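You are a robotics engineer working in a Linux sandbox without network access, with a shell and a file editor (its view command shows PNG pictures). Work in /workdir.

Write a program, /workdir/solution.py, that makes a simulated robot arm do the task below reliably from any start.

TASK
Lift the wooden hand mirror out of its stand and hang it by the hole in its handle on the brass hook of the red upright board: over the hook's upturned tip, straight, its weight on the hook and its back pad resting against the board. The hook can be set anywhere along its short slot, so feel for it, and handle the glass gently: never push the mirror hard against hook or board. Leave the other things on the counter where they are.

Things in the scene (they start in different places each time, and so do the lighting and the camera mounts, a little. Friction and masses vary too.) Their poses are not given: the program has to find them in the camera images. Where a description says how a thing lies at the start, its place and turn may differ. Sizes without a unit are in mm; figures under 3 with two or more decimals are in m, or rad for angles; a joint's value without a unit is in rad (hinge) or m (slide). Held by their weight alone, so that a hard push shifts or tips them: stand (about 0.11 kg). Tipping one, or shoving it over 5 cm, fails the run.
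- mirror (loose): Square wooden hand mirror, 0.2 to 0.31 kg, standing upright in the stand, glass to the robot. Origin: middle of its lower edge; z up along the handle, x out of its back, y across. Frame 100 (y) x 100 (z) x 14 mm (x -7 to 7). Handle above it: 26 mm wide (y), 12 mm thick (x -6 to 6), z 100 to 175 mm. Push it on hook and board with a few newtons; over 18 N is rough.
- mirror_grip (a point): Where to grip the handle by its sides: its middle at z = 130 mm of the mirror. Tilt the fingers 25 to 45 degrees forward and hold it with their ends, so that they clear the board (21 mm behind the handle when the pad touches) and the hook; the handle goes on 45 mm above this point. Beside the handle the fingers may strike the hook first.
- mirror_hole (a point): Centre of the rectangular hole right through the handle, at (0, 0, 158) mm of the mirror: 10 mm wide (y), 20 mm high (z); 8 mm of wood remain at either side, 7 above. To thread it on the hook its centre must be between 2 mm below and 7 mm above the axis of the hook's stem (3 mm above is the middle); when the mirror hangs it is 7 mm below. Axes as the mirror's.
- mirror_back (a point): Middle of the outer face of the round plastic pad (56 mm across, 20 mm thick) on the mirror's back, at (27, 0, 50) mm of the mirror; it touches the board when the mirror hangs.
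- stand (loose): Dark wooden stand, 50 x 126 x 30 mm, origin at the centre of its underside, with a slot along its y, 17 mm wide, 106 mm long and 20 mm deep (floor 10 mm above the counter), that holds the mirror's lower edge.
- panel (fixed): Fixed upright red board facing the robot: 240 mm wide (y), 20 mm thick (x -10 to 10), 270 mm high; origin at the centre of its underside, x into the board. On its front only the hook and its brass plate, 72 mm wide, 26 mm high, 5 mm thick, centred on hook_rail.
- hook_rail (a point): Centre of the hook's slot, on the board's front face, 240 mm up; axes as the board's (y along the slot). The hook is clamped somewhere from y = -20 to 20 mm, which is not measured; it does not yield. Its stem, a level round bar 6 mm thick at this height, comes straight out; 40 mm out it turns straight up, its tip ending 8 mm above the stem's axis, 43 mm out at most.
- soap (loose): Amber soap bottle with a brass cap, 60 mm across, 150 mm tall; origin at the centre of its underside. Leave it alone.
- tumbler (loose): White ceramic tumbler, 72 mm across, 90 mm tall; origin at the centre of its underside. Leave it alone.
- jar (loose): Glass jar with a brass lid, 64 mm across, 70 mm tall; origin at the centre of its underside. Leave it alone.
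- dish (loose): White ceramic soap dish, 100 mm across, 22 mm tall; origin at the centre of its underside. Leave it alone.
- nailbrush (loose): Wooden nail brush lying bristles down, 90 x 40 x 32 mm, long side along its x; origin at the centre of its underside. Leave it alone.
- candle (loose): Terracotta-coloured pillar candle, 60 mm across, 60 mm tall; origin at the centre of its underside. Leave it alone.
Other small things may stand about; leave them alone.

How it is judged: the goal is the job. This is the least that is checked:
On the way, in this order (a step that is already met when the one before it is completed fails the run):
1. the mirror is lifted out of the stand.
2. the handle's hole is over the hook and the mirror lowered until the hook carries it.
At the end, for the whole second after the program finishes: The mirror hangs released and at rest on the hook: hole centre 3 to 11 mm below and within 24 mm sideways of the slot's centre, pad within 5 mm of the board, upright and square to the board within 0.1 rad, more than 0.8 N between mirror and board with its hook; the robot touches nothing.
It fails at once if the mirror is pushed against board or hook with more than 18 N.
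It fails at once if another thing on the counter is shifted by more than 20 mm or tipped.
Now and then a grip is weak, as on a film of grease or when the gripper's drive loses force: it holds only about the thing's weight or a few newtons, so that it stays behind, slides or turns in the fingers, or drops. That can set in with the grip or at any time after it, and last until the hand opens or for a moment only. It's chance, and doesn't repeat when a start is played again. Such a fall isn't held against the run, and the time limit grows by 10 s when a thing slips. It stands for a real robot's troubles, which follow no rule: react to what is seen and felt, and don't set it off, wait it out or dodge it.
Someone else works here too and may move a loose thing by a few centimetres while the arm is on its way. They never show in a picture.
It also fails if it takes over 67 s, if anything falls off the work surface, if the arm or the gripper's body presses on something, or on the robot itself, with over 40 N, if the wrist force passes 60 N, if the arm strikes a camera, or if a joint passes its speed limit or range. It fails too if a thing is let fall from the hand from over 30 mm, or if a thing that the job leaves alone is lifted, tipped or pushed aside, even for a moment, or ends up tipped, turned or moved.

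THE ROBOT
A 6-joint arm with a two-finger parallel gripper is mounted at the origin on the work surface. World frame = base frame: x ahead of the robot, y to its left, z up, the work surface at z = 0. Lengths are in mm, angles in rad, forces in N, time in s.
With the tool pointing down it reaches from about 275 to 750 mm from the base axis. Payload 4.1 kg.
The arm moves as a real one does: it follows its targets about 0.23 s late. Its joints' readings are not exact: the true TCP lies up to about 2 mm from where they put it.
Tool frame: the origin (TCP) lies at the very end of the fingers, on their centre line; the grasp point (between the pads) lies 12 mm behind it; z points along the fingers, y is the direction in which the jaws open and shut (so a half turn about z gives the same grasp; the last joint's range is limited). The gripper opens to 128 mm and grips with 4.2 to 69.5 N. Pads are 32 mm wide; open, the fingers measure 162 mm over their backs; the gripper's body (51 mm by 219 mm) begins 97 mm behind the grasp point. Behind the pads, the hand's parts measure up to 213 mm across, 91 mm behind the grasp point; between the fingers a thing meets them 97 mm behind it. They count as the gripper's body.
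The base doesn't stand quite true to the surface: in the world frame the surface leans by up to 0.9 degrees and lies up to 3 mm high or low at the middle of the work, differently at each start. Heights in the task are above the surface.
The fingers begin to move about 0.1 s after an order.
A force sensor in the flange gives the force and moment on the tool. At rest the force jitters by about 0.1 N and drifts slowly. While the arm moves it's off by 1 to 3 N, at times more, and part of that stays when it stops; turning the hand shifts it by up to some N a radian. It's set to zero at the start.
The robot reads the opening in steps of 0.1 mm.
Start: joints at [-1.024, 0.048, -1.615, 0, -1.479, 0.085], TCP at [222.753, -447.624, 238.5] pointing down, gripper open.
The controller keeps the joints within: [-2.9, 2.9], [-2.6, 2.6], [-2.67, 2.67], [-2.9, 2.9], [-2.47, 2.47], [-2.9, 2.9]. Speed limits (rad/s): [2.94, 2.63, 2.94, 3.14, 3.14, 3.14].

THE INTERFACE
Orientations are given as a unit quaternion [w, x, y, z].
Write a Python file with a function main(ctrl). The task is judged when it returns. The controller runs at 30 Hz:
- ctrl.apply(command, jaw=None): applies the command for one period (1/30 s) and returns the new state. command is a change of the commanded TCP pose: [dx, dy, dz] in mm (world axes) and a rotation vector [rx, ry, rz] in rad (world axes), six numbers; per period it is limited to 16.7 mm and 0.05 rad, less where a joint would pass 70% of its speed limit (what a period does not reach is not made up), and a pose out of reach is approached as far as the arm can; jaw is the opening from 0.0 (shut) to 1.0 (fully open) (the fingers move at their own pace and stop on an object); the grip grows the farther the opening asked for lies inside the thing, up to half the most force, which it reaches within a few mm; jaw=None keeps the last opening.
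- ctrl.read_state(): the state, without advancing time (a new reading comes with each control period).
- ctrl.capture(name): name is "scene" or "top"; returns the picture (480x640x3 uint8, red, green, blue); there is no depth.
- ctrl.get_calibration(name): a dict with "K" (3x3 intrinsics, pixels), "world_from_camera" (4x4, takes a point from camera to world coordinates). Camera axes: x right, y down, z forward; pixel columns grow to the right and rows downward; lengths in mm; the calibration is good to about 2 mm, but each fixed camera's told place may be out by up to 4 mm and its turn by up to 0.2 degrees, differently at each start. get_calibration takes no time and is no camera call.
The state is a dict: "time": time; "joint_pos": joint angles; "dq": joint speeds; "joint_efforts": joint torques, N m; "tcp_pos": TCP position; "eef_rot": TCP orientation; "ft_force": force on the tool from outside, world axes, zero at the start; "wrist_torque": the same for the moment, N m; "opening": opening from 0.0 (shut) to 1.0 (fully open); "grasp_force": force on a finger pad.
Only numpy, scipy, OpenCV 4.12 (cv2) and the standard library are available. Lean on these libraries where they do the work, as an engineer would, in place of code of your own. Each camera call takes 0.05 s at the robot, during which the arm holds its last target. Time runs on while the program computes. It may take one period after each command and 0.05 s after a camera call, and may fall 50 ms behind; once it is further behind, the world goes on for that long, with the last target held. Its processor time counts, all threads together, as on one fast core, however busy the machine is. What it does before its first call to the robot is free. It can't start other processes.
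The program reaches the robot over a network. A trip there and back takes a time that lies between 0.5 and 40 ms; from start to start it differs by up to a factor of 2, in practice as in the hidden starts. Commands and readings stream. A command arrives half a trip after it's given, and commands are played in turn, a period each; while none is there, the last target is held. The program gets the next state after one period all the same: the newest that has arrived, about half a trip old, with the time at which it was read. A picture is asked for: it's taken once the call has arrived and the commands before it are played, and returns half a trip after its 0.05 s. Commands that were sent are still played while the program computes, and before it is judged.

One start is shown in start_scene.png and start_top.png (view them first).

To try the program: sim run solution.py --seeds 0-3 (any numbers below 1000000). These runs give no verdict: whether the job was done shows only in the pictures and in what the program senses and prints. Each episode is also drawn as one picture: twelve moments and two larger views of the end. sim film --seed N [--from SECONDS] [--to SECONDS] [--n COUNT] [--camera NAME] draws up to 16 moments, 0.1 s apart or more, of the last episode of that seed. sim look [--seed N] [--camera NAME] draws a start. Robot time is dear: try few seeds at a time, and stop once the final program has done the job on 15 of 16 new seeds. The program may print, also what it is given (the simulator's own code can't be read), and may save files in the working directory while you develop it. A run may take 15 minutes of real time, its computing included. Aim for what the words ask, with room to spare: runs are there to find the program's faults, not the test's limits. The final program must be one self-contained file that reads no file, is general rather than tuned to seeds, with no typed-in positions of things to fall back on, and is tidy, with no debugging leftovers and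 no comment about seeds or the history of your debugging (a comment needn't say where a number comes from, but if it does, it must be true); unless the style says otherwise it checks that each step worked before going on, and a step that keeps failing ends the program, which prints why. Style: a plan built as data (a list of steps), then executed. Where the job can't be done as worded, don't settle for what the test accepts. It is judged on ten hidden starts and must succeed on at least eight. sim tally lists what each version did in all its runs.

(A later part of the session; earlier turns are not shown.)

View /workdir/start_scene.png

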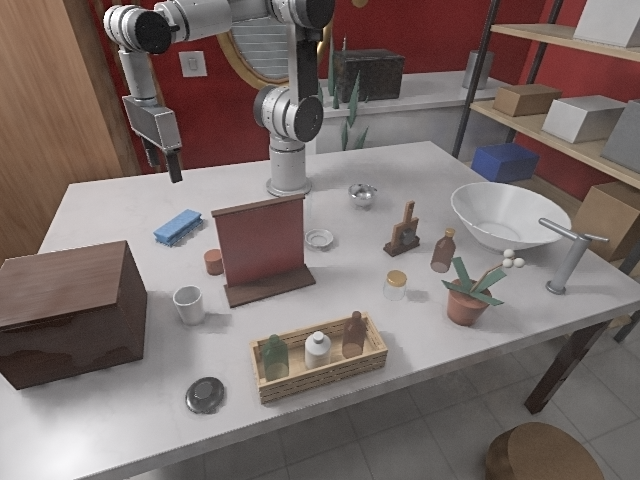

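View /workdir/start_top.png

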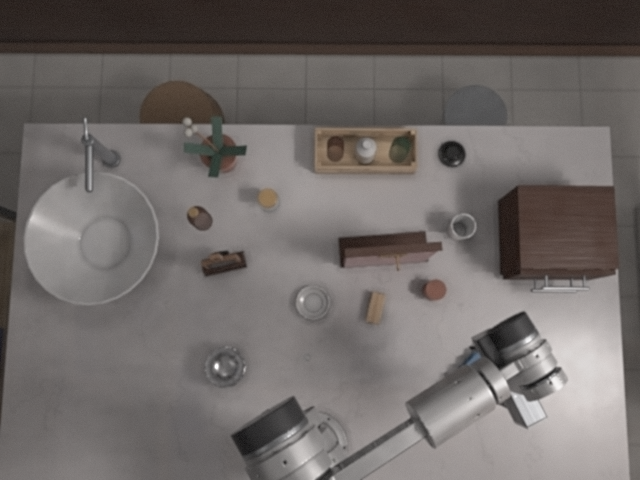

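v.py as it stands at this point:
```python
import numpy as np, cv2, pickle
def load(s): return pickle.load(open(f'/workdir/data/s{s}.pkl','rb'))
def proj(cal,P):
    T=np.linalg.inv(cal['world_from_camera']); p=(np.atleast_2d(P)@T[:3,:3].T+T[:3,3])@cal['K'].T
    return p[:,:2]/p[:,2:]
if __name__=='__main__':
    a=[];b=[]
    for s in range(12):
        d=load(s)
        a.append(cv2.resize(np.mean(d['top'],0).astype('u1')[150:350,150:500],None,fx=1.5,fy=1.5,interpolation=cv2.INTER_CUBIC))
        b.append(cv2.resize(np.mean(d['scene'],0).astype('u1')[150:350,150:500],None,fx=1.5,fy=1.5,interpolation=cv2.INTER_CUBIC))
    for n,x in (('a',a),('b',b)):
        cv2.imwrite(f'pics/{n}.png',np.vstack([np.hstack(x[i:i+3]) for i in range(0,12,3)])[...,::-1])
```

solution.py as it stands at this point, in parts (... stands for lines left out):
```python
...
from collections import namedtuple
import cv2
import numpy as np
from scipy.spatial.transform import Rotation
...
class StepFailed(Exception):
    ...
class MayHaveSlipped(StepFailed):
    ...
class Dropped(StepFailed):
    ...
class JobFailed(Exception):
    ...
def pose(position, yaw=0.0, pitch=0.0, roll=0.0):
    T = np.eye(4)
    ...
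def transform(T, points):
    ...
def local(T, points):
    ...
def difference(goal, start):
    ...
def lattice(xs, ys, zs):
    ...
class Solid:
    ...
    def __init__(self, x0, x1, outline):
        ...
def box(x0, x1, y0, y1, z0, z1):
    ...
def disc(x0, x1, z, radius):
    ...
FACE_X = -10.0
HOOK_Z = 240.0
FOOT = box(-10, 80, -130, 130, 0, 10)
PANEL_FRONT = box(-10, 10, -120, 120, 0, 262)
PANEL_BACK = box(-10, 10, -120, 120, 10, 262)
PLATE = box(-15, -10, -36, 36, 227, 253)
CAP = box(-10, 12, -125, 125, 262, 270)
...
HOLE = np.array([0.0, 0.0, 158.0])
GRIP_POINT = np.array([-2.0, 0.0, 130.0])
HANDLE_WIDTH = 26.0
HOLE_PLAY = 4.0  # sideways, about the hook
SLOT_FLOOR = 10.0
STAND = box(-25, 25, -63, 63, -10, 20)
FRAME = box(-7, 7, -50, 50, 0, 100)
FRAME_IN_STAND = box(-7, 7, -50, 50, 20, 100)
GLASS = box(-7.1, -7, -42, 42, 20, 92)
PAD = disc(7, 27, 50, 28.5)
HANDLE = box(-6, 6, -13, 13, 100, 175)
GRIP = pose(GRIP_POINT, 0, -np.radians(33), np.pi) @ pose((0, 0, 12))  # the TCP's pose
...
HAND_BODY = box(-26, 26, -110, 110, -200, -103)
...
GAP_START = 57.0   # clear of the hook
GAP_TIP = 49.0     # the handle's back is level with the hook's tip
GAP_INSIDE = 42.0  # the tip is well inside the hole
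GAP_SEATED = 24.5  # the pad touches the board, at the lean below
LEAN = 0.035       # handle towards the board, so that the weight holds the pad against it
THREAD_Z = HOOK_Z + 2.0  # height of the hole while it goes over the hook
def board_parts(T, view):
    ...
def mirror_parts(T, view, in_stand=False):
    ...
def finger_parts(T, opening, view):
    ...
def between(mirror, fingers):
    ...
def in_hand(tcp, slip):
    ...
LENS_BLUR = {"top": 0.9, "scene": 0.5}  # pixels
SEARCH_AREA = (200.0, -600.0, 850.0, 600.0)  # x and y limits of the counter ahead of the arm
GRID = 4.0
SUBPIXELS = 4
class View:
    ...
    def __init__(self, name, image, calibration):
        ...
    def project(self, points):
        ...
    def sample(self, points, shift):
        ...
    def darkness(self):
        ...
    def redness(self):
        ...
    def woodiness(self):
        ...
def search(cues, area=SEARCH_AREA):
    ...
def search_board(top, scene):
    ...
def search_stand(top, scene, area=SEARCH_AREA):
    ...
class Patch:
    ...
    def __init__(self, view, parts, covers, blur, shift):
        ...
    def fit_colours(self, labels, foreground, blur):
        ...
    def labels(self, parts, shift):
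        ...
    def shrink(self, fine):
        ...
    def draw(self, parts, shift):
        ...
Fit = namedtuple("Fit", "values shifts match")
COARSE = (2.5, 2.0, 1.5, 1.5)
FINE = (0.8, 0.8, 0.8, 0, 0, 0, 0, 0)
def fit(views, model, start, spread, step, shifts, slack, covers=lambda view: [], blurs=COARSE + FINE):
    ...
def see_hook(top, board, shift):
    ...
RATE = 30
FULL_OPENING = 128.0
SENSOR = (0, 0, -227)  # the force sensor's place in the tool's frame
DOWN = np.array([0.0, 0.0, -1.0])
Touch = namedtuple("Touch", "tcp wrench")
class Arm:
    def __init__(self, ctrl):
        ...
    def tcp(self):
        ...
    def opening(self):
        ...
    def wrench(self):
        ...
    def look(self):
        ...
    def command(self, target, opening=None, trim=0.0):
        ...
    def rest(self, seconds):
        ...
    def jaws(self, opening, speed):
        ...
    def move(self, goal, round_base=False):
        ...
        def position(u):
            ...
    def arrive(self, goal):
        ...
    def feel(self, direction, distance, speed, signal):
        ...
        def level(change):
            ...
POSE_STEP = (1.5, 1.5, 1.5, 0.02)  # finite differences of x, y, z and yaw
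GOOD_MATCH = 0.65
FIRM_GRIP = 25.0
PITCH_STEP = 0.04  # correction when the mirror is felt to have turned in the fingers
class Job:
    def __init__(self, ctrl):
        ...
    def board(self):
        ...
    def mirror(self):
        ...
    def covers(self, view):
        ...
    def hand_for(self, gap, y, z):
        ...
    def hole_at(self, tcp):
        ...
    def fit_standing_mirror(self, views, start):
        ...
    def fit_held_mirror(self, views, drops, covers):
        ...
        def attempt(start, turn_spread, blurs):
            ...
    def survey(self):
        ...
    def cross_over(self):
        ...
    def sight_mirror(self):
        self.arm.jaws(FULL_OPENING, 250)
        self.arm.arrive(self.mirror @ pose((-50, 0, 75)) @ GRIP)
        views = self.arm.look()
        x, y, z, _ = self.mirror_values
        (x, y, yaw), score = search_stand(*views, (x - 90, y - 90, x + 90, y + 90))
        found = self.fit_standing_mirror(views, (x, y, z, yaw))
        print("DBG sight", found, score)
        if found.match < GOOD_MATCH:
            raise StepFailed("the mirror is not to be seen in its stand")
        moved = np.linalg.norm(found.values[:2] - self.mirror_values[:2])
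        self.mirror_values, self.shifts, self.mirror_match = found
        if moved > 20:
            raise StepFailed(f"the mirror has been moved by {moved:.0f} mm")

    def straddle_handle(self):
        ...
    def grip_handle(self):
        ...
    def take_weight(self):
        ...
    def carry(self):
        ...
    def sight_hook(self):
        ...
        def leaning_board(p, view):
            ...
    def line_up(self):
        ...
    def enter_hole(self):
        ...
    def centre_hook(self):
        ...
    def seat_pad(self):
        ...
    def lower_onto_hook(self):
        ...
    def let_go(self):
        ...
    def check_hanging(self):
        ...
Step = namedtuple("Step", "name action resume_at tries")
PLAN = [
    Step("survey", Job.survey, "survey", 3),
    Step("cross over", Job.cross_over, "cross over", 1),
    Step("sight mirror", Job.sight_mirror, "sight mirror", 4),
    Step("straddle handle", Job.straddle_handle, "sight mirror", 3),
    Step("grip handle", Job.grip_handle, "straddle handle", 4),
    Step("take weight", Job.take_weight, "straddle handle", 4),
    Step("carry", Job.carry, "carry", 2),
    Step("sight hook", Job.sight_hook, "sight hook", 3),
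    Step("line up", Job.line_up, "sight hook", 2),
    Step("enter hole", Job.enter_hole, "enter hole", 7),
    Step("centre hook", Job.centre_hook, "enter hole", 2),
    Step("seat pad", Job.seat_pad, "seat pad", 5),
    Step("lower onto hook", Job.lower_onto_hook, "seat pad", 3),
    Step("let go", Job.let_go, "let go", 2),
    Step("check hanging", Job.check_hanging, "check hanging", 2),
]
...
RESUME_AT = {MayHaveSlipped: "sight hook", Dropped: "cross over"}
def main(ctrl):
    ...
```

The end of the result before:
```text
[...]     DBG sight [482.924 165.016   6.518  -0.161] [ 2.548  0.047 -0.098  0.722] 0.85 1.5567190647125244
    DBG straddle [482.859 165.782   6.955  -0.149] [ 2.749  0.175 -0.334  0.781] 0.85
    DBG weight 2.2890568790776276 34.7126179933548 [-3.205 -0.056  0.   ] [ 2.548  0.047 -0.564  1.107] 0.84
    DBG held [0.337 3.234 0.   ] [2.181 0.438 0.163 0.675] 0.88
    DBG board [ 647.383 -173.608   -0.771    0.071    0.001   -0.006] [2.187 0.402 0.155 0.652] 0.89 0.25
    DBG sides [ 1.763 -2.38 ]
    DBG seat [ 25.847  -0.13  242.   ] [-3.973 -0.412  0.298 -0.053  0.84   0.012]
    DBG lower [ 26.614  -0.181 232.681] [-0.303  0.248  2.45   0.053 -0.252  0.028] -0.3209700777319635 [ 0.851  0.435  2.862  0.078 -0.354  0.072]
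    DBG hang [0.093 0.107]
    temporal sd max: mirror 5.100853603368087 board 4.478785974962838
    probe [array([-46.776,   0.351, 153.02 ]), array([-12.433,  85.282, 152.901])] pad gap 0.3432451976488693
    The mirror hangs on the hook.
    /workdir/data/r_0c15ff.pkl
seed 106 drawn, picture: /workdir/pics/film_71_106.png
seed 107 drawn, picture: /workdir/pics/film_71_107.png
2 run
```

```bash
cd /workdir; cp solution.py sol_dbg.py; sed -i '/DBG/d' solution.py; sed -i 's/        (x, y, yaw), score = search_stand(\*views, (x - 90/        (x, y, yaw), _ = search_stand(*views, (x - 90/' solution.py; python3 -m pyflakes solution.py 2>&1 | head; sed -n '/^# -* moving and feeling/,$p' solution.py; sim run solution.py --seeds 2000-2007
```

```text
# ---------------------------------------------------------------- moving and feeling

RATE = 30
FULL_OPENING = 128.0
SENSOR = (0, 0, -227)  # the force sensor's place in the tool's frame
DOWN = np.array([0.0, 0.0, -1.0])
Touch = namedtuple("Touch", "tcp wrench")


class Arm:
    def __init__(self, ctrl):
        self.ctrl = ctrl
        self.state = ctrl.read_state()
        self.target = self.tcp
        self.asked_opening = FULL_OPENING
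        self.holding = False

    @property
    def tcp(self):
        T = pose(self.state["tcp_pos"])
        T[:3, :3] = Rotation.from_quat(np.roll(self.state["eef_rot"], -1)).as_matrix()
        return T

    @property
    def opening(self):
        return self.state["opening"] * FULL_OPENING

    @property
    def wrench(self):
        return np.r_[self.state["ft_force"], self.state["wrist_torque"]]

    def look(self):
        return [View(name, self.ctrl.capture(name), self.ctrl.get_calibration(name)) for name in ("top", "scene")]

    def command(self, target, opening=None, trim=0.0):
        """One control period. The trim is an extra shift that offsets the arm's tracking error."""
        shift, turn = difference(target, self.target)
        if opening is not None:
            self.asked_opening = opening
        self.state = self.ctrl.apply(np.r_[shift + trim, turn], self.asked_opening / FULL_OPENING)
        self.target = target
        if self.holding and self.opening < HANDLE_WIDTH / 2:
            self.holding = False
            raise Dropped("the mirror dropped out of the fingers")

    def rest(self, seconds):
        """Hold still; returns the mean wrench."""
        readings = []
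        for _ in range(round(seconds * RATE)):
            self.command(self.target)
            readings.append(self.wrench)
        return np.mean(readings, axis=0)

    def jaws(self, opening, speed):
        periods = 1 + int(abs(opening - self.asked_opening) / speed * RATE)
        for value in np.linspace(self.asked_opening, opening, periods + 1)[1:]:
            self.command(self.target, value)

    def move(self, goal, round_base=False):
        """A minimum-jerk move, straight or in an arc round the base; gentler with the mirror in hand."""
        speed, acceleration = (300, 500) if self.holding else (470, 900)
        start = self.target
        shift, turn = difference(goal, start)
        here, there = complex(*start[:2, 3]), complex(*goal[:2, 3])

        def position(u):
            point = start[:3, 3] + u * shift
            if round_base:
                on_arc = here * (there / here) ** u
                point[:2] = on_arc.real, on_arc.imag
            return point

        length = np.linalg.norm(position(0.55) - position(0.45)) * 10
        seconds = max(1.875 * length / speed, np.sqrt(5.8 * length / acceleration), 2.2 * np.linalg.norm(turn), 0.2)
        for u in np.linspace(0, 1, int(seconds * RATE) + 2)[1:]:
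            u = u ** 3 * (10 - 15 * u + 6 * u ** 2)
            target = pose(position(u))
            target[:3, :3] = Rotation.from_rotvec(u * turn).as_matrix() @ start[:3, :3]
            self.command(target)

    def arrive(self, goal):
        """Move, come to rest, and make up for what the controller left out on the way."""
        for _ in range(3):
            self.move(goal)
            self.rest(0.4)
            shift, turn = difference(goal, self.tcp)
            if np.linalg.norm(shift) < 2 and np.linalg.norm(turn) < 0.01:
                return
            self.rest(0.3)
            self.target = self.tcp
        raise JobFailed(f"the arm cannot reach {np.round(goal[:3, 3])}")

    def feel(self, direction, distance, speed, signal):
        """Creep along a line until signal(change of wrench) passes 1 or the force jumps.

        Returns where the touch began and the wrench it built up; None if the way was free.
        """
        def level(change):
            return max(signal(change), np.linalg.norm(change[:3]) / 3.0)

        readings = [self.rest(0.2)] * 18
        start = self.target[:3, 3]
        while max((self.tcp[:3, 3] - start) @ direction, (self.target[:3, 3] - start) @ direction - 2) < distance:
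            astray = self.tcp[:3, 3] - start
            astray -= direction * (astray @ direction)
            self.command(pose(direction * speed / RATE) @ self.target, trim=-0.04 * astray)
            readings.append(self.wrench)
            unloaded = np.mean(readings[-18:-9], axis=0)  # trails behind, to follow the sensor's drift
            if level(np.mean(readings[-2:], axis=0) - unloaded) > 1:
                where = self.tcp
                self.command(pose(-direction * speed * 0.17) @ self.target)  # take back most of the arm's lag
                change = self.rest(0.3) - unloaded
                if level(change) > 0.8:
                    return Touch(where, change)
        return None


# ---------------------------------------------------------------- the job's steps

POSE_STEP = (1.5, 1.5, 1.5, 0.02)  # finite differences of x, y, z and yaw
GOOD_MATCH = 0.65
FIRM_GRIP = 25.0
PITCH_STEP = 0.04  # correction when the mirror is felt to have turned in the fingers


class Job:
    def __init__(self, ctrl):
        self.arm = Arm(ctrl)
        self.shifts = np.zeros((2, 2))  # the two cameras' errors, pixels
        self.board_values = None        # x, y, z, yaw
        self.mirror_values = None       # the same for the mirror in its stand
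        self.slip = np.zeros(3)         # as for in_hand
        self.mirror_match = None        # how well the standing mirror matched when it was sighted
        self.bare_board = None          # the top view with nothing on the hook
        self.hook_y = None
        self.aim = np.zeros(2)          # felt correction to the hook's y and z
        self.misses = 0                 # failed tries at the hole since the slip last changed
        self.start_gap = GAP_START      # where the next try at the hole begins
        self.empty_wrench = None        # with the open fingers round the handle
        self.free_wrench = None         # with the mirror's whole weight in the hand
        self.hung = None                # the mirror's pose when it was let go

    @property
    def board(self):
        return pose(self.board_values[:3], self.board_values[3])

    @property
    def mirror(self):
        return pose(self.mirror_values[:3], self.mirror_values[3])

    def covers(self, view):
        """What may stand between a camera and the mirror."""
        behind = local(self.board, view.eye)[0] > 0
        return [(self.arm.tcp, HAND_BODY)] + (board_parts(self.board, view) if behind else [(self.board, CAP)])

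    def hand_for(self, gap, y, z):
        """The TCP pose that puts the hole at y and z of the board, this far from its face."""
        mirror = self.board @ pose((FACE_X - gap, y, z), 0, LEAN) @ pose(-HOLE)
        return mirror @ np.linalg.inv(in_hand(np.eye(4), self.slip))

    def hole_at(self, tcp):
        """The hole's gap to the board's face, and its y and z there."""
        x, y, z = local(self.board, transform(in_hand(tcp, self.slip), HOLE))
        return FACE_X - x, y, z

    def fit_standing_mirror(self, views, start):
        """Fit mirror and fingers together, which places the mirror relative to the hand."""
        fingers = {view: finger_parts(self.arm.tcp, self.arm.opening, view) for view in views}
        return fit(views, lambda p, view: between(mirror_parts(pose(p[:3], p[3]), view, True), fingers[view]),
                   start, (20, 20, 4, 0.3), POSE_STEP, self.shifts, 2.0, self.covers, COARSE[2:] + FINE)

    def fit_held_mirror(self, views, drops, covers):
        """Fit the mirror's slip in the fingers, trying these distances that it may have slid down."""
        tcp = self.arm.tcp
        fingers = {view: finger_parts(tcp, self.arm.opening, view) for view in views}

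        def attempt(start, turn_spread, blurs):
            return fit(views, lambda p, view: between(mirror_parts(in_hand(tcp, p), view), fingers[view]),
                       start, (3, 15, turn_spread), (1.5, 1.5, 0.02), self.shifts, 1.0, covers, blurs)

        best = max((attempt((0, -drop, 0), 0.1, (2, 1.5, 0.8, 0)) for drop in drops), key=lambda found: found.match)
        best = attempt(best.values, 0.1, FINE[1:5])
        if abs(best.values[2]) < 0.08:  # a smaller turn cannot be told from none
            return attempt(best.values * (1, 1, 0), 1e-4, FINE[1:])
        return attempt(best.values, 0.1, FINE[1:])

    def survey(self):
        views = self.arm.look()
        (x, y, yaw), _ = search_board(*views)
        board = fit(views, lambda p, view: board_parts(pose(p[:3], p[3]), view),
                    (x, y, 0, yaw), (20, 20, 2.5, 0.2), POSE_STEP, self.shifts, 1.0, blurs=COARSE + FINE[1:5])
        if board.match < GOOD_MATCH:
            raise StepFailed("the board is not to be seen")
        self.board_values, self.shifts, self.bare_board = board.values, board.shifts, views[0]
        self.hook_y = see_hook(views[0], self.board, self.shifts[0])
        if self.hook_y is None:
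            raise StepFailed("the hook is not to be seen")
        (x, y, yaw), score = search_stand(*views)
        if score < 0.8:
            raise StepFailed("the mirror is not to be seen in its stand")
        self.mirror_values = np.array([x, y, SLOT_FLOOR, yaw])

    def cross_over(self):
        above = self.mirror @ pose((-50, 0, 200)) @ GRIP
        self.arm.move(pose((0, 0, max(0, above[2, 3] - self.arm.target[2, 3]))) @ self.arm.target)
        self.arm.move(above, round_base=True)

    def sight_mirror(self):
        self.arm.jaws(FULL_OPENING, 250)
        self.arm.arrive(self.mirror @ pose((-50, 0, 75)) @ GRIP)
        views = self.arm.look()
        x, y, z, _ = self.mirror_values
        (x, y, yaw), _ = search_stand(*views, (x - 90, y - 90, x + 90, y + 90))
        found = self.fit_standing_mirror(views, (x, y, z, yaw))
        if found.match < GOOD_MATCH:
            raise StepFailed("the mirror is not to be seen in its stand")
        moved = np.linalg.norm(found.values[:2] - self.mirror_values[:2])
        self.mirror_values, self.shifts, self.mirror_match = found
        if moved > 20:
            raise StepFailed(f"the mirror has been moved by {moved:.0f} mm")

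    def straddle_handle(self):
        self.arm.jaws(110, 200)
        self.arm.arrive(self.mirror @ GRIP)
        found = self.fit_standing_mirror(self.arm.look(), self.mirror_values)
        moved = np.linalg.norm(found.values[:3] - self.mirror_values[:3])
        if moved > 6 or found.match < self.mirror_match - 0.1:
            raise StepFailed("the mirror is no longer where it was seen")

    def grip_handle(self):
        self.empty_wrench = self.arm.rest(0.1)
        self.arm.jaws(44, 200)
        self.arm.jaws(20, 30)
        self.arm.jaws(0, 300)
        self.arm.rest(0.3)
        if abs(self.arm.opening - HANDLE_WIDTH) > 2 or self.arm.state["grasp_force"] < FIRM_GRIP:
            raise StepFailed(f"poor grip: {self.arm.opening:.1f} mm, {self.arm.state['grasp_force']:.1f} N")

    def take_weight(self):
        """Raise the mirror within its slot, where it can still be set down, and see that it follows."""
        arm, rise = self.arm, 14
        arm.arrive(pose((0, 0, rise)) @ arm.target)
        lever = -transform(GRIP, SENSOR)[0] / 1000
        weight = (arm.rest(0.2) - self.empty_wrench)[3:] @ self.mirror[:3, 1] / lever
        held = self.fit_held_mirror(arm.look(), (0, rise), lambda view: self.covers(view) + [(self.mirror, STAND)])
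        slid = held.match > GOOD_MATCH and held.values[1] < -8
        if slid or weight < 1.3 or arm.state["grasp_force"] < FIRM_GRIP:
            arm.feel(DOWN, rise, 7, lambda w: w[2] / 1.8)
            raise StepFailed("the grip does not hold the mirror")
        arm.holding = True

    def carry(self):
        """Up over the things on the counter, then round the board's end to its front."""
        arm = self.arm
        arm.move(self.mirror @ pose((0, 0, 190)) @ GRIP)
        gap, y, _ = self.hole_at(arm.target)
        if gap < 70:
            arm.move(self.hand_for(80, max(min(y, 260), -260), 365))

    def sight_hook(self):
        """Hold the mirror where both cameras see it and the board, and measure both."""
        arm = self.arm
        _, y, z = self.hole_at(arm.target)
        if z < THREAD_Z + 30:  # back from a try at the hook: draw away before rising
            arm.move(self.hand_for(GAP_TIP + 32, y, z))
        arm.arrive(self.hand_for(100, self.hook_y, 380))
        views = arm.look()
        held = self.fit_held_mirror(views, (0, 15, 30, 45), self.covers)
        if held.match < GOOD_MATCH:
            raise StepFailed("the mirror is not to be seen in the hand")
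        if abs(held.values[1] - self.slip[1]) > 3:
            self.aim, self.misses = np.zeros(2), 0
        self.slip, self.shifts = held.values, held.shifts

        def leaning_board(p, view):
            lean = pose((0, 0, HOOK_Z), 0, *p[4:]) @ pose((0, 0, -HOOK_Z))
            return board_parts(pose(p[:3], p[3]) @ lean, view)

        carried = in_hand(arm.tcp, self.slip)
        board = fit(views, leaning_board, (*self.board_values, 0, 0), (10, 10, 5, 0.05, 0.01, 0.01),
                    POSE_STEP + (0.01, 0.01), self.shifts, 0.1,
                    lambda view: [(arm.tcp, HAND_BODY)] + mirror_parts(carried, view), COARSE[3:] + FINE[1:7])
        if board.match < GOOD_MATCH:
            raise StepFailed("the board is not to be seen")
        self.board_values = board.values[:4]
        hook_y = see_hook(views[0], self.board, self.shifts[0])
        if hook_y is not None and abs(hook_y - self.hook_y) < 5:
            self.hook_y = hook_y

    def line_up(self):
        """Come down far enough from the board for the pad to pass the hook."""
        self.arm.move(self.hand_for(GAP_TIP + 32, self.hook_y, THREAD_Z + 20))
        self.start_gap = GAP_START

    def enter_hole(self):
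        """Creep onto the hook; if it meets wood, the moment tells which way the hole lies."""
        arm, (ahead, across, _) = self.arm, self.board[:3, :3].T
        y, z = self.hook_y + self.aim[0], THREAD_Z + self.aim[1]
        arm.arrive(self.hand_for(self.start_gap, y, z))
        self.free_wrench = arm.rest(0.1)
        tool_x = arm.target[:3, 0]
        touch = arm.feel(ahead, self.start_gap - GAP_INSIDE, 4,
                         lambda w: max(w[3:] @ across / 0.12, abs(w[3:] @ tool_x) / 0.3))
        if touch is None:
            return
        self.start_gap = max(self.hole_at(touch.tcp)[0], GAP_TIP) + 4
        arm.move(self.hand_for(self.start_gap, y, z))
        moment = touch.wrench[3:]
        if abs(moment @ tool_x) > 0.1 + 0.2 * abs(moment @ across):
            # The round tip has caught the hole's edge and pushes the handle the way it should go.
            self.aim[0] += np.sign(moment @ tool_x) * 2.8
            raise StepFailed("the hook met the edge of the hole")
        # A push has no moment about its own lever, which tells how far to the side it acts.
        lever = transform(in_hand(touch.tcp, self.slip), HOLE + (6, 0, 0)) - transform(touch.tcp, SENSOR)
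        aside = -(moment @ lever) / max(moment @ across, 0.4)
        if abs(aside) > 4 and abs(self.aim[0] + np.sign(aside) * 4) < 9:
            self.aim[0] += np.sign(aside) * 4
            raise StepFailed("the hook met the handle beside the hole")
        self.aim[1] = (0, 5, -5, 10, -10)[self.misses % 5]
        self.misses += 1
        raise (MayHaveSlipped if self.misses == 1 else StepFailed)("the hook met the handle above or below the hole")

    def centre_hook(self):
        """Touch the hook with both sides of the hole: this proves that it is inside."""
        arm, across = self.arm, self.board[:3, 1]
        start, sides = arm.target, []
        for sign in (1, -1):
            touch = arm.feel(sign * across, 6, 3, lambda w: -sign * (w[3:] @ start[:3, 0]) / 0.1)
            if touch is None:
                arm.move(start)
                raise MayHaveSlipped("the hook is not in the hole")
            sides.append((touch.tcp[:3, 3] - start[:3, 3]) @ across)
            arm.move(pose(across * (sides[-1] - sign * HOLE_PLAY / 2)) @ start)
            arm.rest(0.3)

    def seat_pad(self):
        arm, (ahead, across, _) = self.arm, self.board[:3, :3].T
        first_gap, y, z = self.hole_at(arm.target)
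        touch = arm.feel(ahead, first_gap - GAP_SEATED + 2.5, 4.5, lambda w: w[3:] @ across / 0.07)
        gap = self.hole_at(touch.tcp if touch else arm.tcp)[0]
        if touch is None or gap > GAP_SEATED + 3.7:
            self.slip[2] += PITCH_STEP if touch is None else -PITCH_STEP
            arm.arrive(self.hand_for(max(gap + 1, GAP_SEATED + 5), y, z))
            raise StepFailed("the pad meets the board too " + ("late" if touch is None else "soon"))
        arm.arrive(self.hand_for(gap + 1, y, z))

    def lower_onto_hook(self):
        arm, (ahead, across, _) = self.arm, self.board[:3, :3].T
        gap, y, z = self.hole_at(arm.target)
        along_fingers = arm.target[:3, 2]  # the arm is stiffest this way, so the touch shows here first
        touch = arm.feel(DOWN, 17, 2.2, lambda w: max(-w[:3] @ along_fingers / 1.2, -w[3:] @ across / 0.15))
        load = (arm.rest(0.2) - self.free_wrench)[3:] @ across
        if touch is None and load > -0.15:
            arm.arrive(self.hand_for(gap + 2, y, z))
            raise StepFailed("the hook does not take the weight")
        if touch and touch.wrench[:3] @ ahead > max(0.7, touch.wrench[2]):
            self.slip[2] -= PITCH_STEP
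            arm.arrive(self.hand_for(gap, y, z))
            raise StepFailed("the handle leans out and rides on the hook's tip")

    def let_go(self):
        arm = self.arm
        arm.holding, self.hung = False, in_hand(arm.tcp, self.slip)
        arm.command(arm.target, 20)
        arm.jaws(32, 15)
        arm.jaws(60, 150)
        arm.rest(0.2)
        if arm.opening < 50:
            raise StepFailed("the fingers do not open")
        arm.arrive(pose(-50 * self.board[:3, 0]) @ arm.target @ pose((0, 0, -70)))

    def check_hanging(self):
        """Wood must have appeared where both shoulders of the frame are when it hangs square."""
        top, _ = self.arm.look()
        shoulders = transform(self.hung, [lattice((-4, 0, 4), side * np.arange(34, 47, 3), [100]) for side in (1, -1)])
        now, before = (view.sample(shoulders, self.shifts[0]).mean(1) for view in (top, self.bare_board))
        browning = np.log(now / before) @ [0, 1, -1]
        if browning.min() < 0.02:
            raise StepFailed("the mirror is not seen hanging on the hook")


# ---------------------------------------------------------------- the plan

# A step that fails sends the job back to resume_at, until it has failed `tries` times.
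Step = namedtuple("Step", "name action resume_at tries")

PLAN = [
    Step("survey", Job.survey, "survey", 3),
    Step("cross over", Job.cross_over, "cross over", 1),
    Step("sight mirror", Job.sight_mirror, "sight mirror", 4),
    Step("straddle handle", Job.straddle_handle, "sight mirror", 3),
    Step("grip handle", Job.grip_handle, "straddle handle", 4),
    Step("take weight", Job.take_weight, "straddle handle", 4),
    Step("carry", Job.carry, "carry", 2),
    Step("sight hook", Job.sight_hook, "sight hook", 3),
    Step("line up", Job.line_up, "sight hook", 2),
    Step("enter hole", Job.enter_hole, "enter hole", 7),
    Step("centre hook", Job.centre_hook, "enter hole", 2),
    Step("seat pad", Job.seat_pad, "seat pad", 5),
    Step("lower onto hook", Job.lower_onto_hook, "seat pad", 3),
    Step("let go", Job.let_go, "let go", 2),
    Step("check hanging", Job.check_hanging, "check hanging", 2),
]

# These failures override a step's own resume_at.
RESUME_AT = {MayHaveSlipped: "sight hook", Dropped: "cross over"}


def main(ctrl):
    job = Job(ctrl)
    names = [step.name for step in PLAN]
    failures = dict.fromkeys(names, 0)
    index = 0
    while index < len(PLAN):
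        step = PLAN[index]
        try:
            step.action(job)
            index += 1
        except (StepFailed, JobFailed) as reason:
            failures[step.name] += 1
            if isinstance(reason, JobFailed) or failures[step.name] >= step.tries:
                print(f"Gave up at '{step.name}': {reason}.")
                return
            resume_at = RESUME_AT.get(type(reason), step.resume_at)
            print(f"'{step.name}' failed: {reason}; resuming at '{resume_at}'.")
            index = names.index(resume_at)
    print("The mirror hangs on the hook.")
seed 2000: ran (42.81 s, 2.32 s of it while the program computed)
  peaks (forces smoothed over 0.04 s; joint_speed as a share of its limit): {'wrist_N': 4.82, 'joint_speed': 0.38}
  printed:
    The mirror hangs on the hook.
seed 2001: ran (43.23 s, 2.54 s of it while the program computed)
  peaks (forces smoothed over 0.04 s; joint_speed as a share of its limit): {'wrist_N': 4.05, 'joint_speed': 0.37}
  printed:
    The mirror hangs on the hook.
seed 2002: ran (43.43 s, 2.27 s of it while the program computed)
  peaks (forces smoothed over 0.04 s; joint_speed as a share of its limit): {'wrist_N': 4.52, 'joint_speed': 0.35}
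  printed:
    The mirror hangs on the hook.
seed 2003: ran (44.09 s, 2.3 s of it while the program computed)
  peaks (forces smoothed over 0.04 s; joint_speed as a share of its limit): {'wrist_N': 4.64, 'joint_speed': 0.38}
  printed:
    The mirror hangs on the hook.
seed 2004: ran (42.98 s, 2.37 s of it while the program computed)
  peaks (forces smoothed over 0.04 s; joint_speed as a share of its limit): {'wrist_N': 4.42, 'joint_speed': 0.5}
  printed:
    The mirror hangs on the hook.
seed 2005: ran (44.98 s, 2.53 s of it while the program computed)
  peaks (forces smoothed over 0.04 s; joint_speed as a share of its limit): {'wrist_N': 3.94, 'joint_speed': 0.38}
  printed:
    The mirror hangs on the hook.
seed 2006: ran (44.35 s, 2.58 s of it while the program computed)
  peaks (forces smoothed over 0.04 s; joint_speed as a share of its limit): {'wrist_N': 4.58, 'joint_speed': 0.31}
  printed:
    The mirror hangs on the hook.
seed 2007: ran (43.58 s, 2.31 s of it while the program computed)
  peaks (forces smoothed over 0.04 s; joint_speed as a share of its limit): {'wrist_N': 3.81, 'joint_speed': 0.44}
  printed:
    The mirror hangs on the hook.
seed 2000 drawn, picture: /workdir/pics/film_79_2000.png
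seed 2001 drawn, picture: /workdir/pics/film_79_2001.png
seed 2002 drawn, picture: /workdir/pics/film_79_2002.png
seed 2003 drawn, picture: /workdir/pics/film_79_2003.png
seed 2004 drawn, picture: /workdir/pics/film_79_2004.png
seed 2005 drawn, picture: /workdir/pics/film_79_2005.png
seed 2006 drawn, picture: /workdir/pics/film_79_2006.png
seed 2007 drawn, picture: /workdir/pics/film_79_2007.png
8 run
```

```bash
cd /workdir; sim run solution.py --seeds 2008-2015; cat > end.py <<'E'
import cv2,glob,numpy as np,sys
out=[]
for s in range(int(sys.argv[1]),int(sys.argv[2])+1):
    im=cv2.imread(sorted(glob.glob(f'pics/film_*_{s}.png'))[-1])
    a=cv2.resize(im[675+140:675+320,140:470],None,fx=1.6,fy=1.6,interpolation=cv2.INTER_CUBIC); b=cv2.resize(im[675+150:675+330,770:1020],None,fx=1.6,fy=1.6,interpolation=cv2.INTER_CUBIC)
    x=cv2.convertScaleAbs(np.hstack([a,b]),alpha=1.25); cv2.putText(x,str(s),(5,280),0,.7,(0,0,255),2); out.append(x)
for n,o in(('a',out[:8]),('b',out[8:])): cv2.imwrite(f'pics/{n}.png',np.vstack([np.hstack(o[i:i+2]) for i in range(0,8,2)]))
E
python3 end.py 2000 2015
```

View /workdir/pics/a.png

View /workdir/pics/b.png

```text
seed 2008: ran (44.38 s, 2.43 s of it while the program computed)
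  peaks (forces smoothed over 0.04 s; joint_speed as a share of its limit): {'wrist_N': 4.78, 'joint_speed': 0.35}
  printed:
    The mirror hangs on the hook.
seed 2009: ran (44.67 s, 2.47 s of it while the program computed)
  peaks (forces smoothed over 0.04 s; joint_speed as a share of its limit): {'wrist_N': 4.35, 'joint_speed': 0.32}
  printed:
    The mirror hangs on the hook.
seed 2010: ran (44.63 s, 2.4 s of it while the program computed)
  peaks (forces smoothed over 0.04 s; joint_speed as a share of its limit): {'wrist_N': 4.27, 'joint_speed': 0.35}
  printed:
    The mirror hangs on the hook.
seed 2011: ran (42.48 s, 2.34 s of it while the program computed)
  peaks (forces smoothed over 0.04 s; joint_speed as a share of its limit): {'wrist_N': 4.57, 'joint_speed': 0.43}
  printed:
    The mirror hangs on the hook.
seed 2012: ran (41.79 s, 2.25 s of it while the program computed)
  peaks (forces smoothed over 0.04 s; joint_speed as a share of its limit): {'wrist_N': 3.88, 'joint_speed': 0.48}
  printed:
    The mirror hangs on the hook.
seed 2013: ran (42.59 s, 2.39 s of it while the program computed)
  peaks (forces smoothed over 0.04 s; joint_speed as a share of its limit): {'wrist_N': 3.94, 'joint_speed': 0.41}
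  printed:
    The mirror hangs on the hook.
seed 2014: ran (44.7 s, 2.33 s of it while the program computed)
  peaks (forces smoothed over 0.04 s; joint_speed as a share of its limit): {'wrist_N': 4.06, 'joint_speed': 0.33}
  printed:
    The mirror hangs on the hook.
seed 2015: ran (45.1 s, 2.31 s of it while the program computed)
  peaks (forces smoothed over 0.04 s; joint_speed as a share of its limit): {'wrist_N': 3.95, 'joint_speed': 0.42}
  printed:
    The mirror hangs on the hook.
seed 2008 drawn, picture: /workdir/pics/film_87_2008.png
seed 2009 drawn, picture: /workdir/pics/film_87_2009.png
seed 2010 drawn, picture: /workdir/pics/film_87_2010.png
seed 2011 drawn, picture: /workdir/pics/film_87_2011.png
seed 2012 drawn, picture: /workdir/pics/film_87_2012.png
seed 2013 drawn, picture: /workdir/pics/film_87_2013.png
seed 2014 drawn, picture: /workdir/pics/film_87_2014.png
seed 2015 drawn, picture: /workdir/pics/film_87_2015.png
8 run
```

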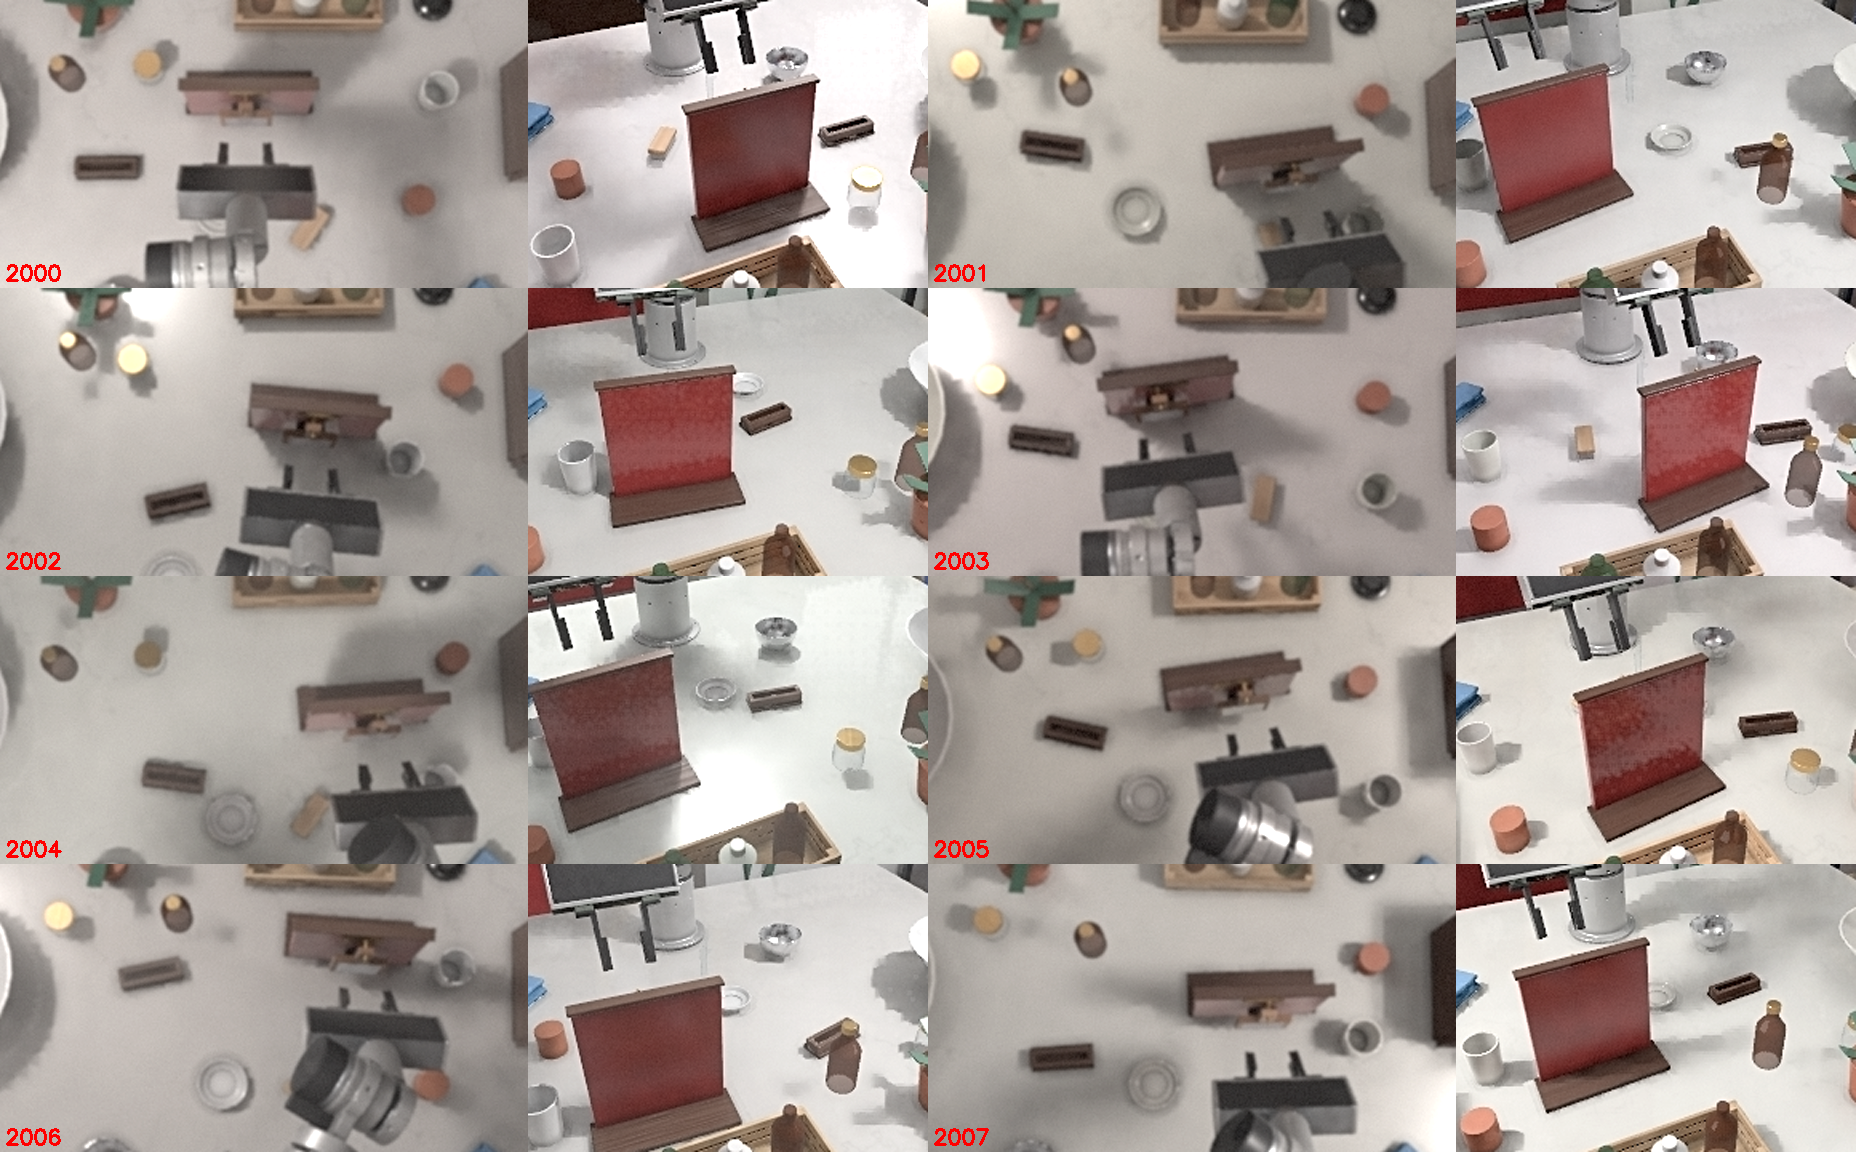

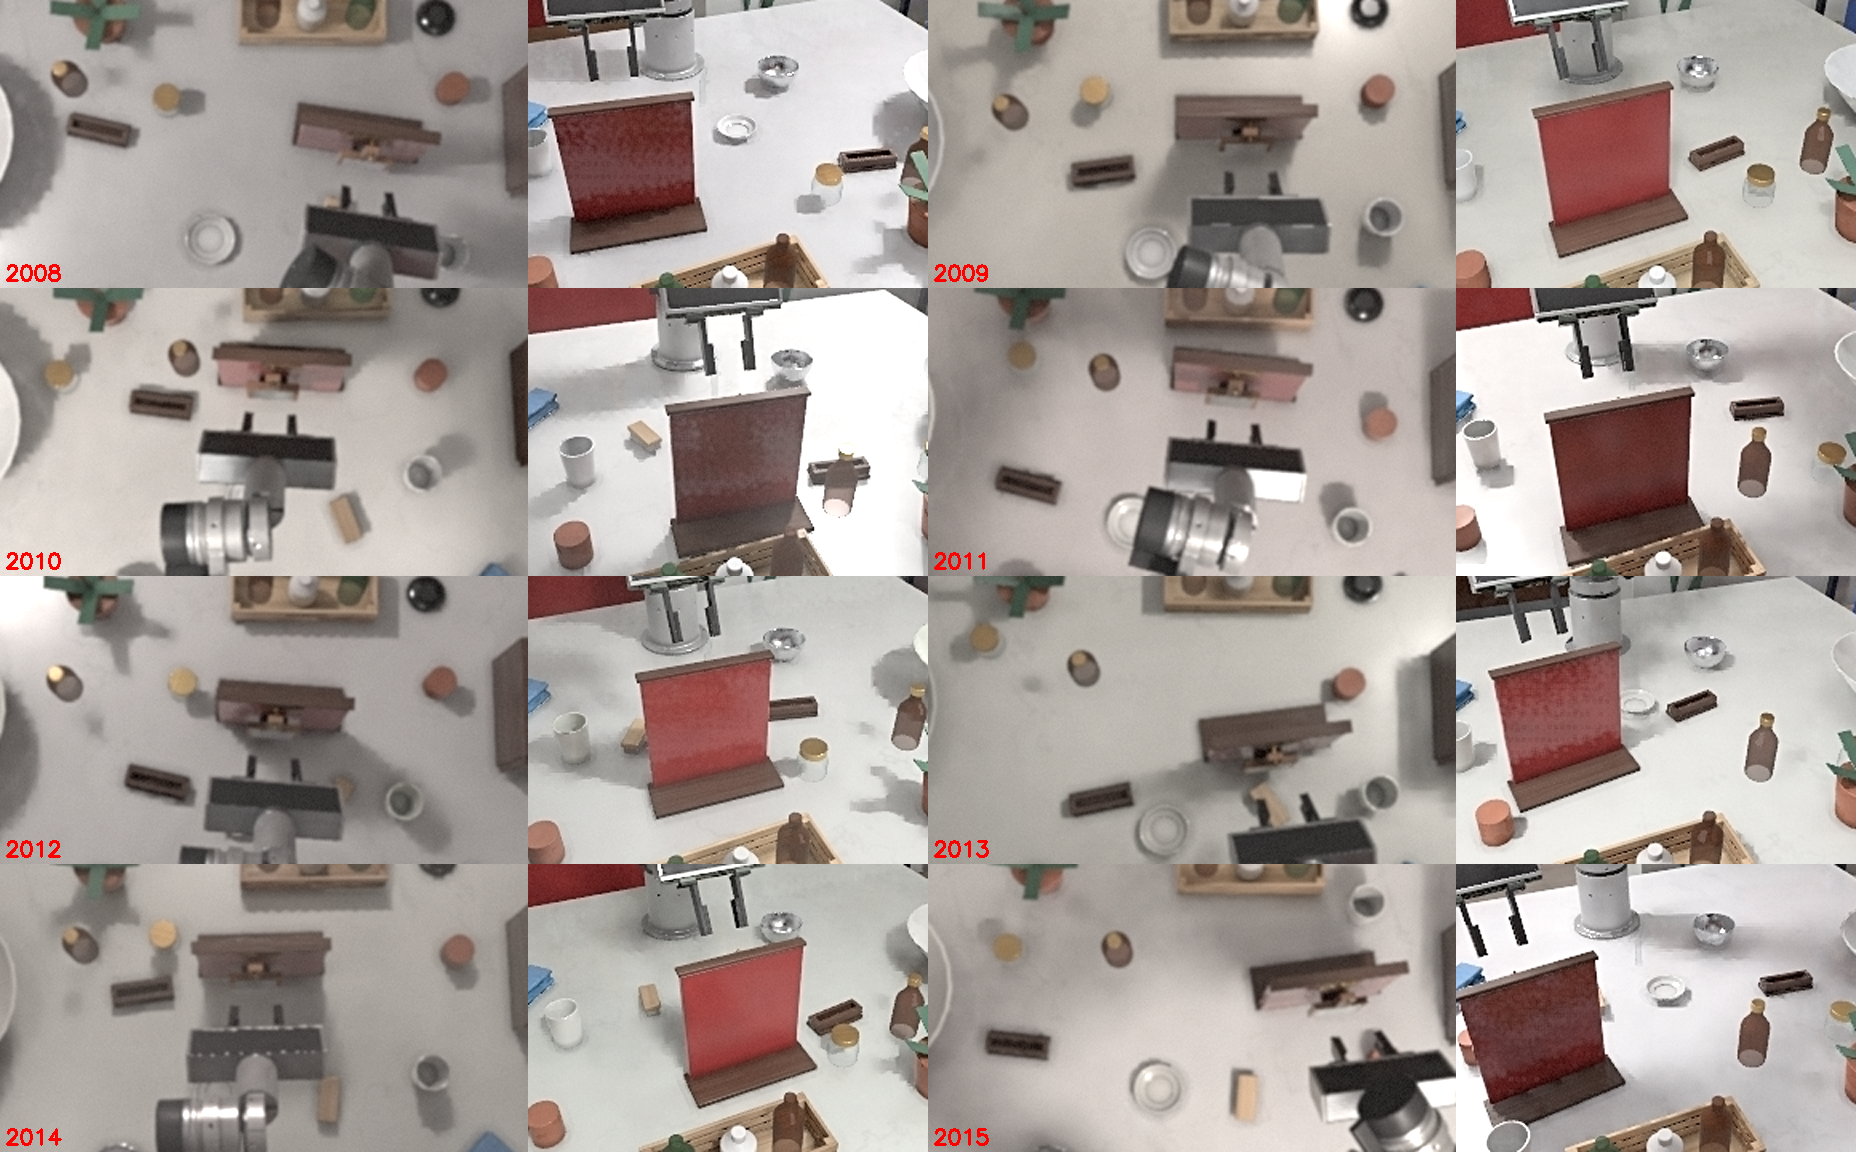

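```bash
cd /workdir; grep -nciE "dbg|seed|open\(|pickle" solution.py; sim tally | tail -20
```

```text
0
versions 1-1: 14 runs
version 2, dev.py: 1 runs, on seeds 0; peak wrist force 6 N, highest fall 0 mm, largest shift of a thing to be left alone 0 mm
version 3, dev.py: 3 runs, on seeds 1-3; peak wrist force 11 N, highest fall 0 mm, largest shift of a thing to be left alone 0 mm
version 4, dev.py: 6 runs, on seeds 4-9; peak wrist force 11 N, highest fall 0 mm, largest shift of a thing to be left alone 0 mm
version 5, dev.py: 4 runs, on seeds 10-13; peak wrist force 5 N, highest fall 0 mm, largest shift of a thing to be left alone 0 mm
version 6, dev.py: 1 runs, on seeds 14; peak wrist force 4 N, highest fall 0 mm, largest shift of a thing to be left alone 0 mm
version 7, dev.py: 1 runs, on seeds 15; peak wrist force 4 N, highest fall 0 mm, largest shift of a thing to be left alone 0 mm
version 8, dev.py: 1 runs, on seeds 16; peak wrist force 5 N, highest fall 0 mm, largest shift of a thing to be left alone 0 mm
version 9, grab.py: 36 runs, on seeds 100-135; peak wrist force 0 N, highest fall 0 mm, largest shift of a thing to be left alone 0 mm
version 10, dev.py: 1 runs, on seeds 14; peak wrist force 8 N, highest fall 20 mm, largest shift of a thing to be left alone 0 mm
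version 11, dev.py: 1 runs, on seeds 15; peak wrist force 4 N, highest fall 0 mm, largest shift of a thing to be left alone 0 mm
version 12, dev.py: 2 runs, on seeds 106-107; peak wrist force 15 N, highest fall 0 mm, largest shift of a thing to be left alone 0 mm
version 13, solution.py as it stands: 16 runs, on seeds 2000-2015; peak wrist force 5 N, highest fall 0 mm, largest shift of a thing to be left alone 0 mm
```

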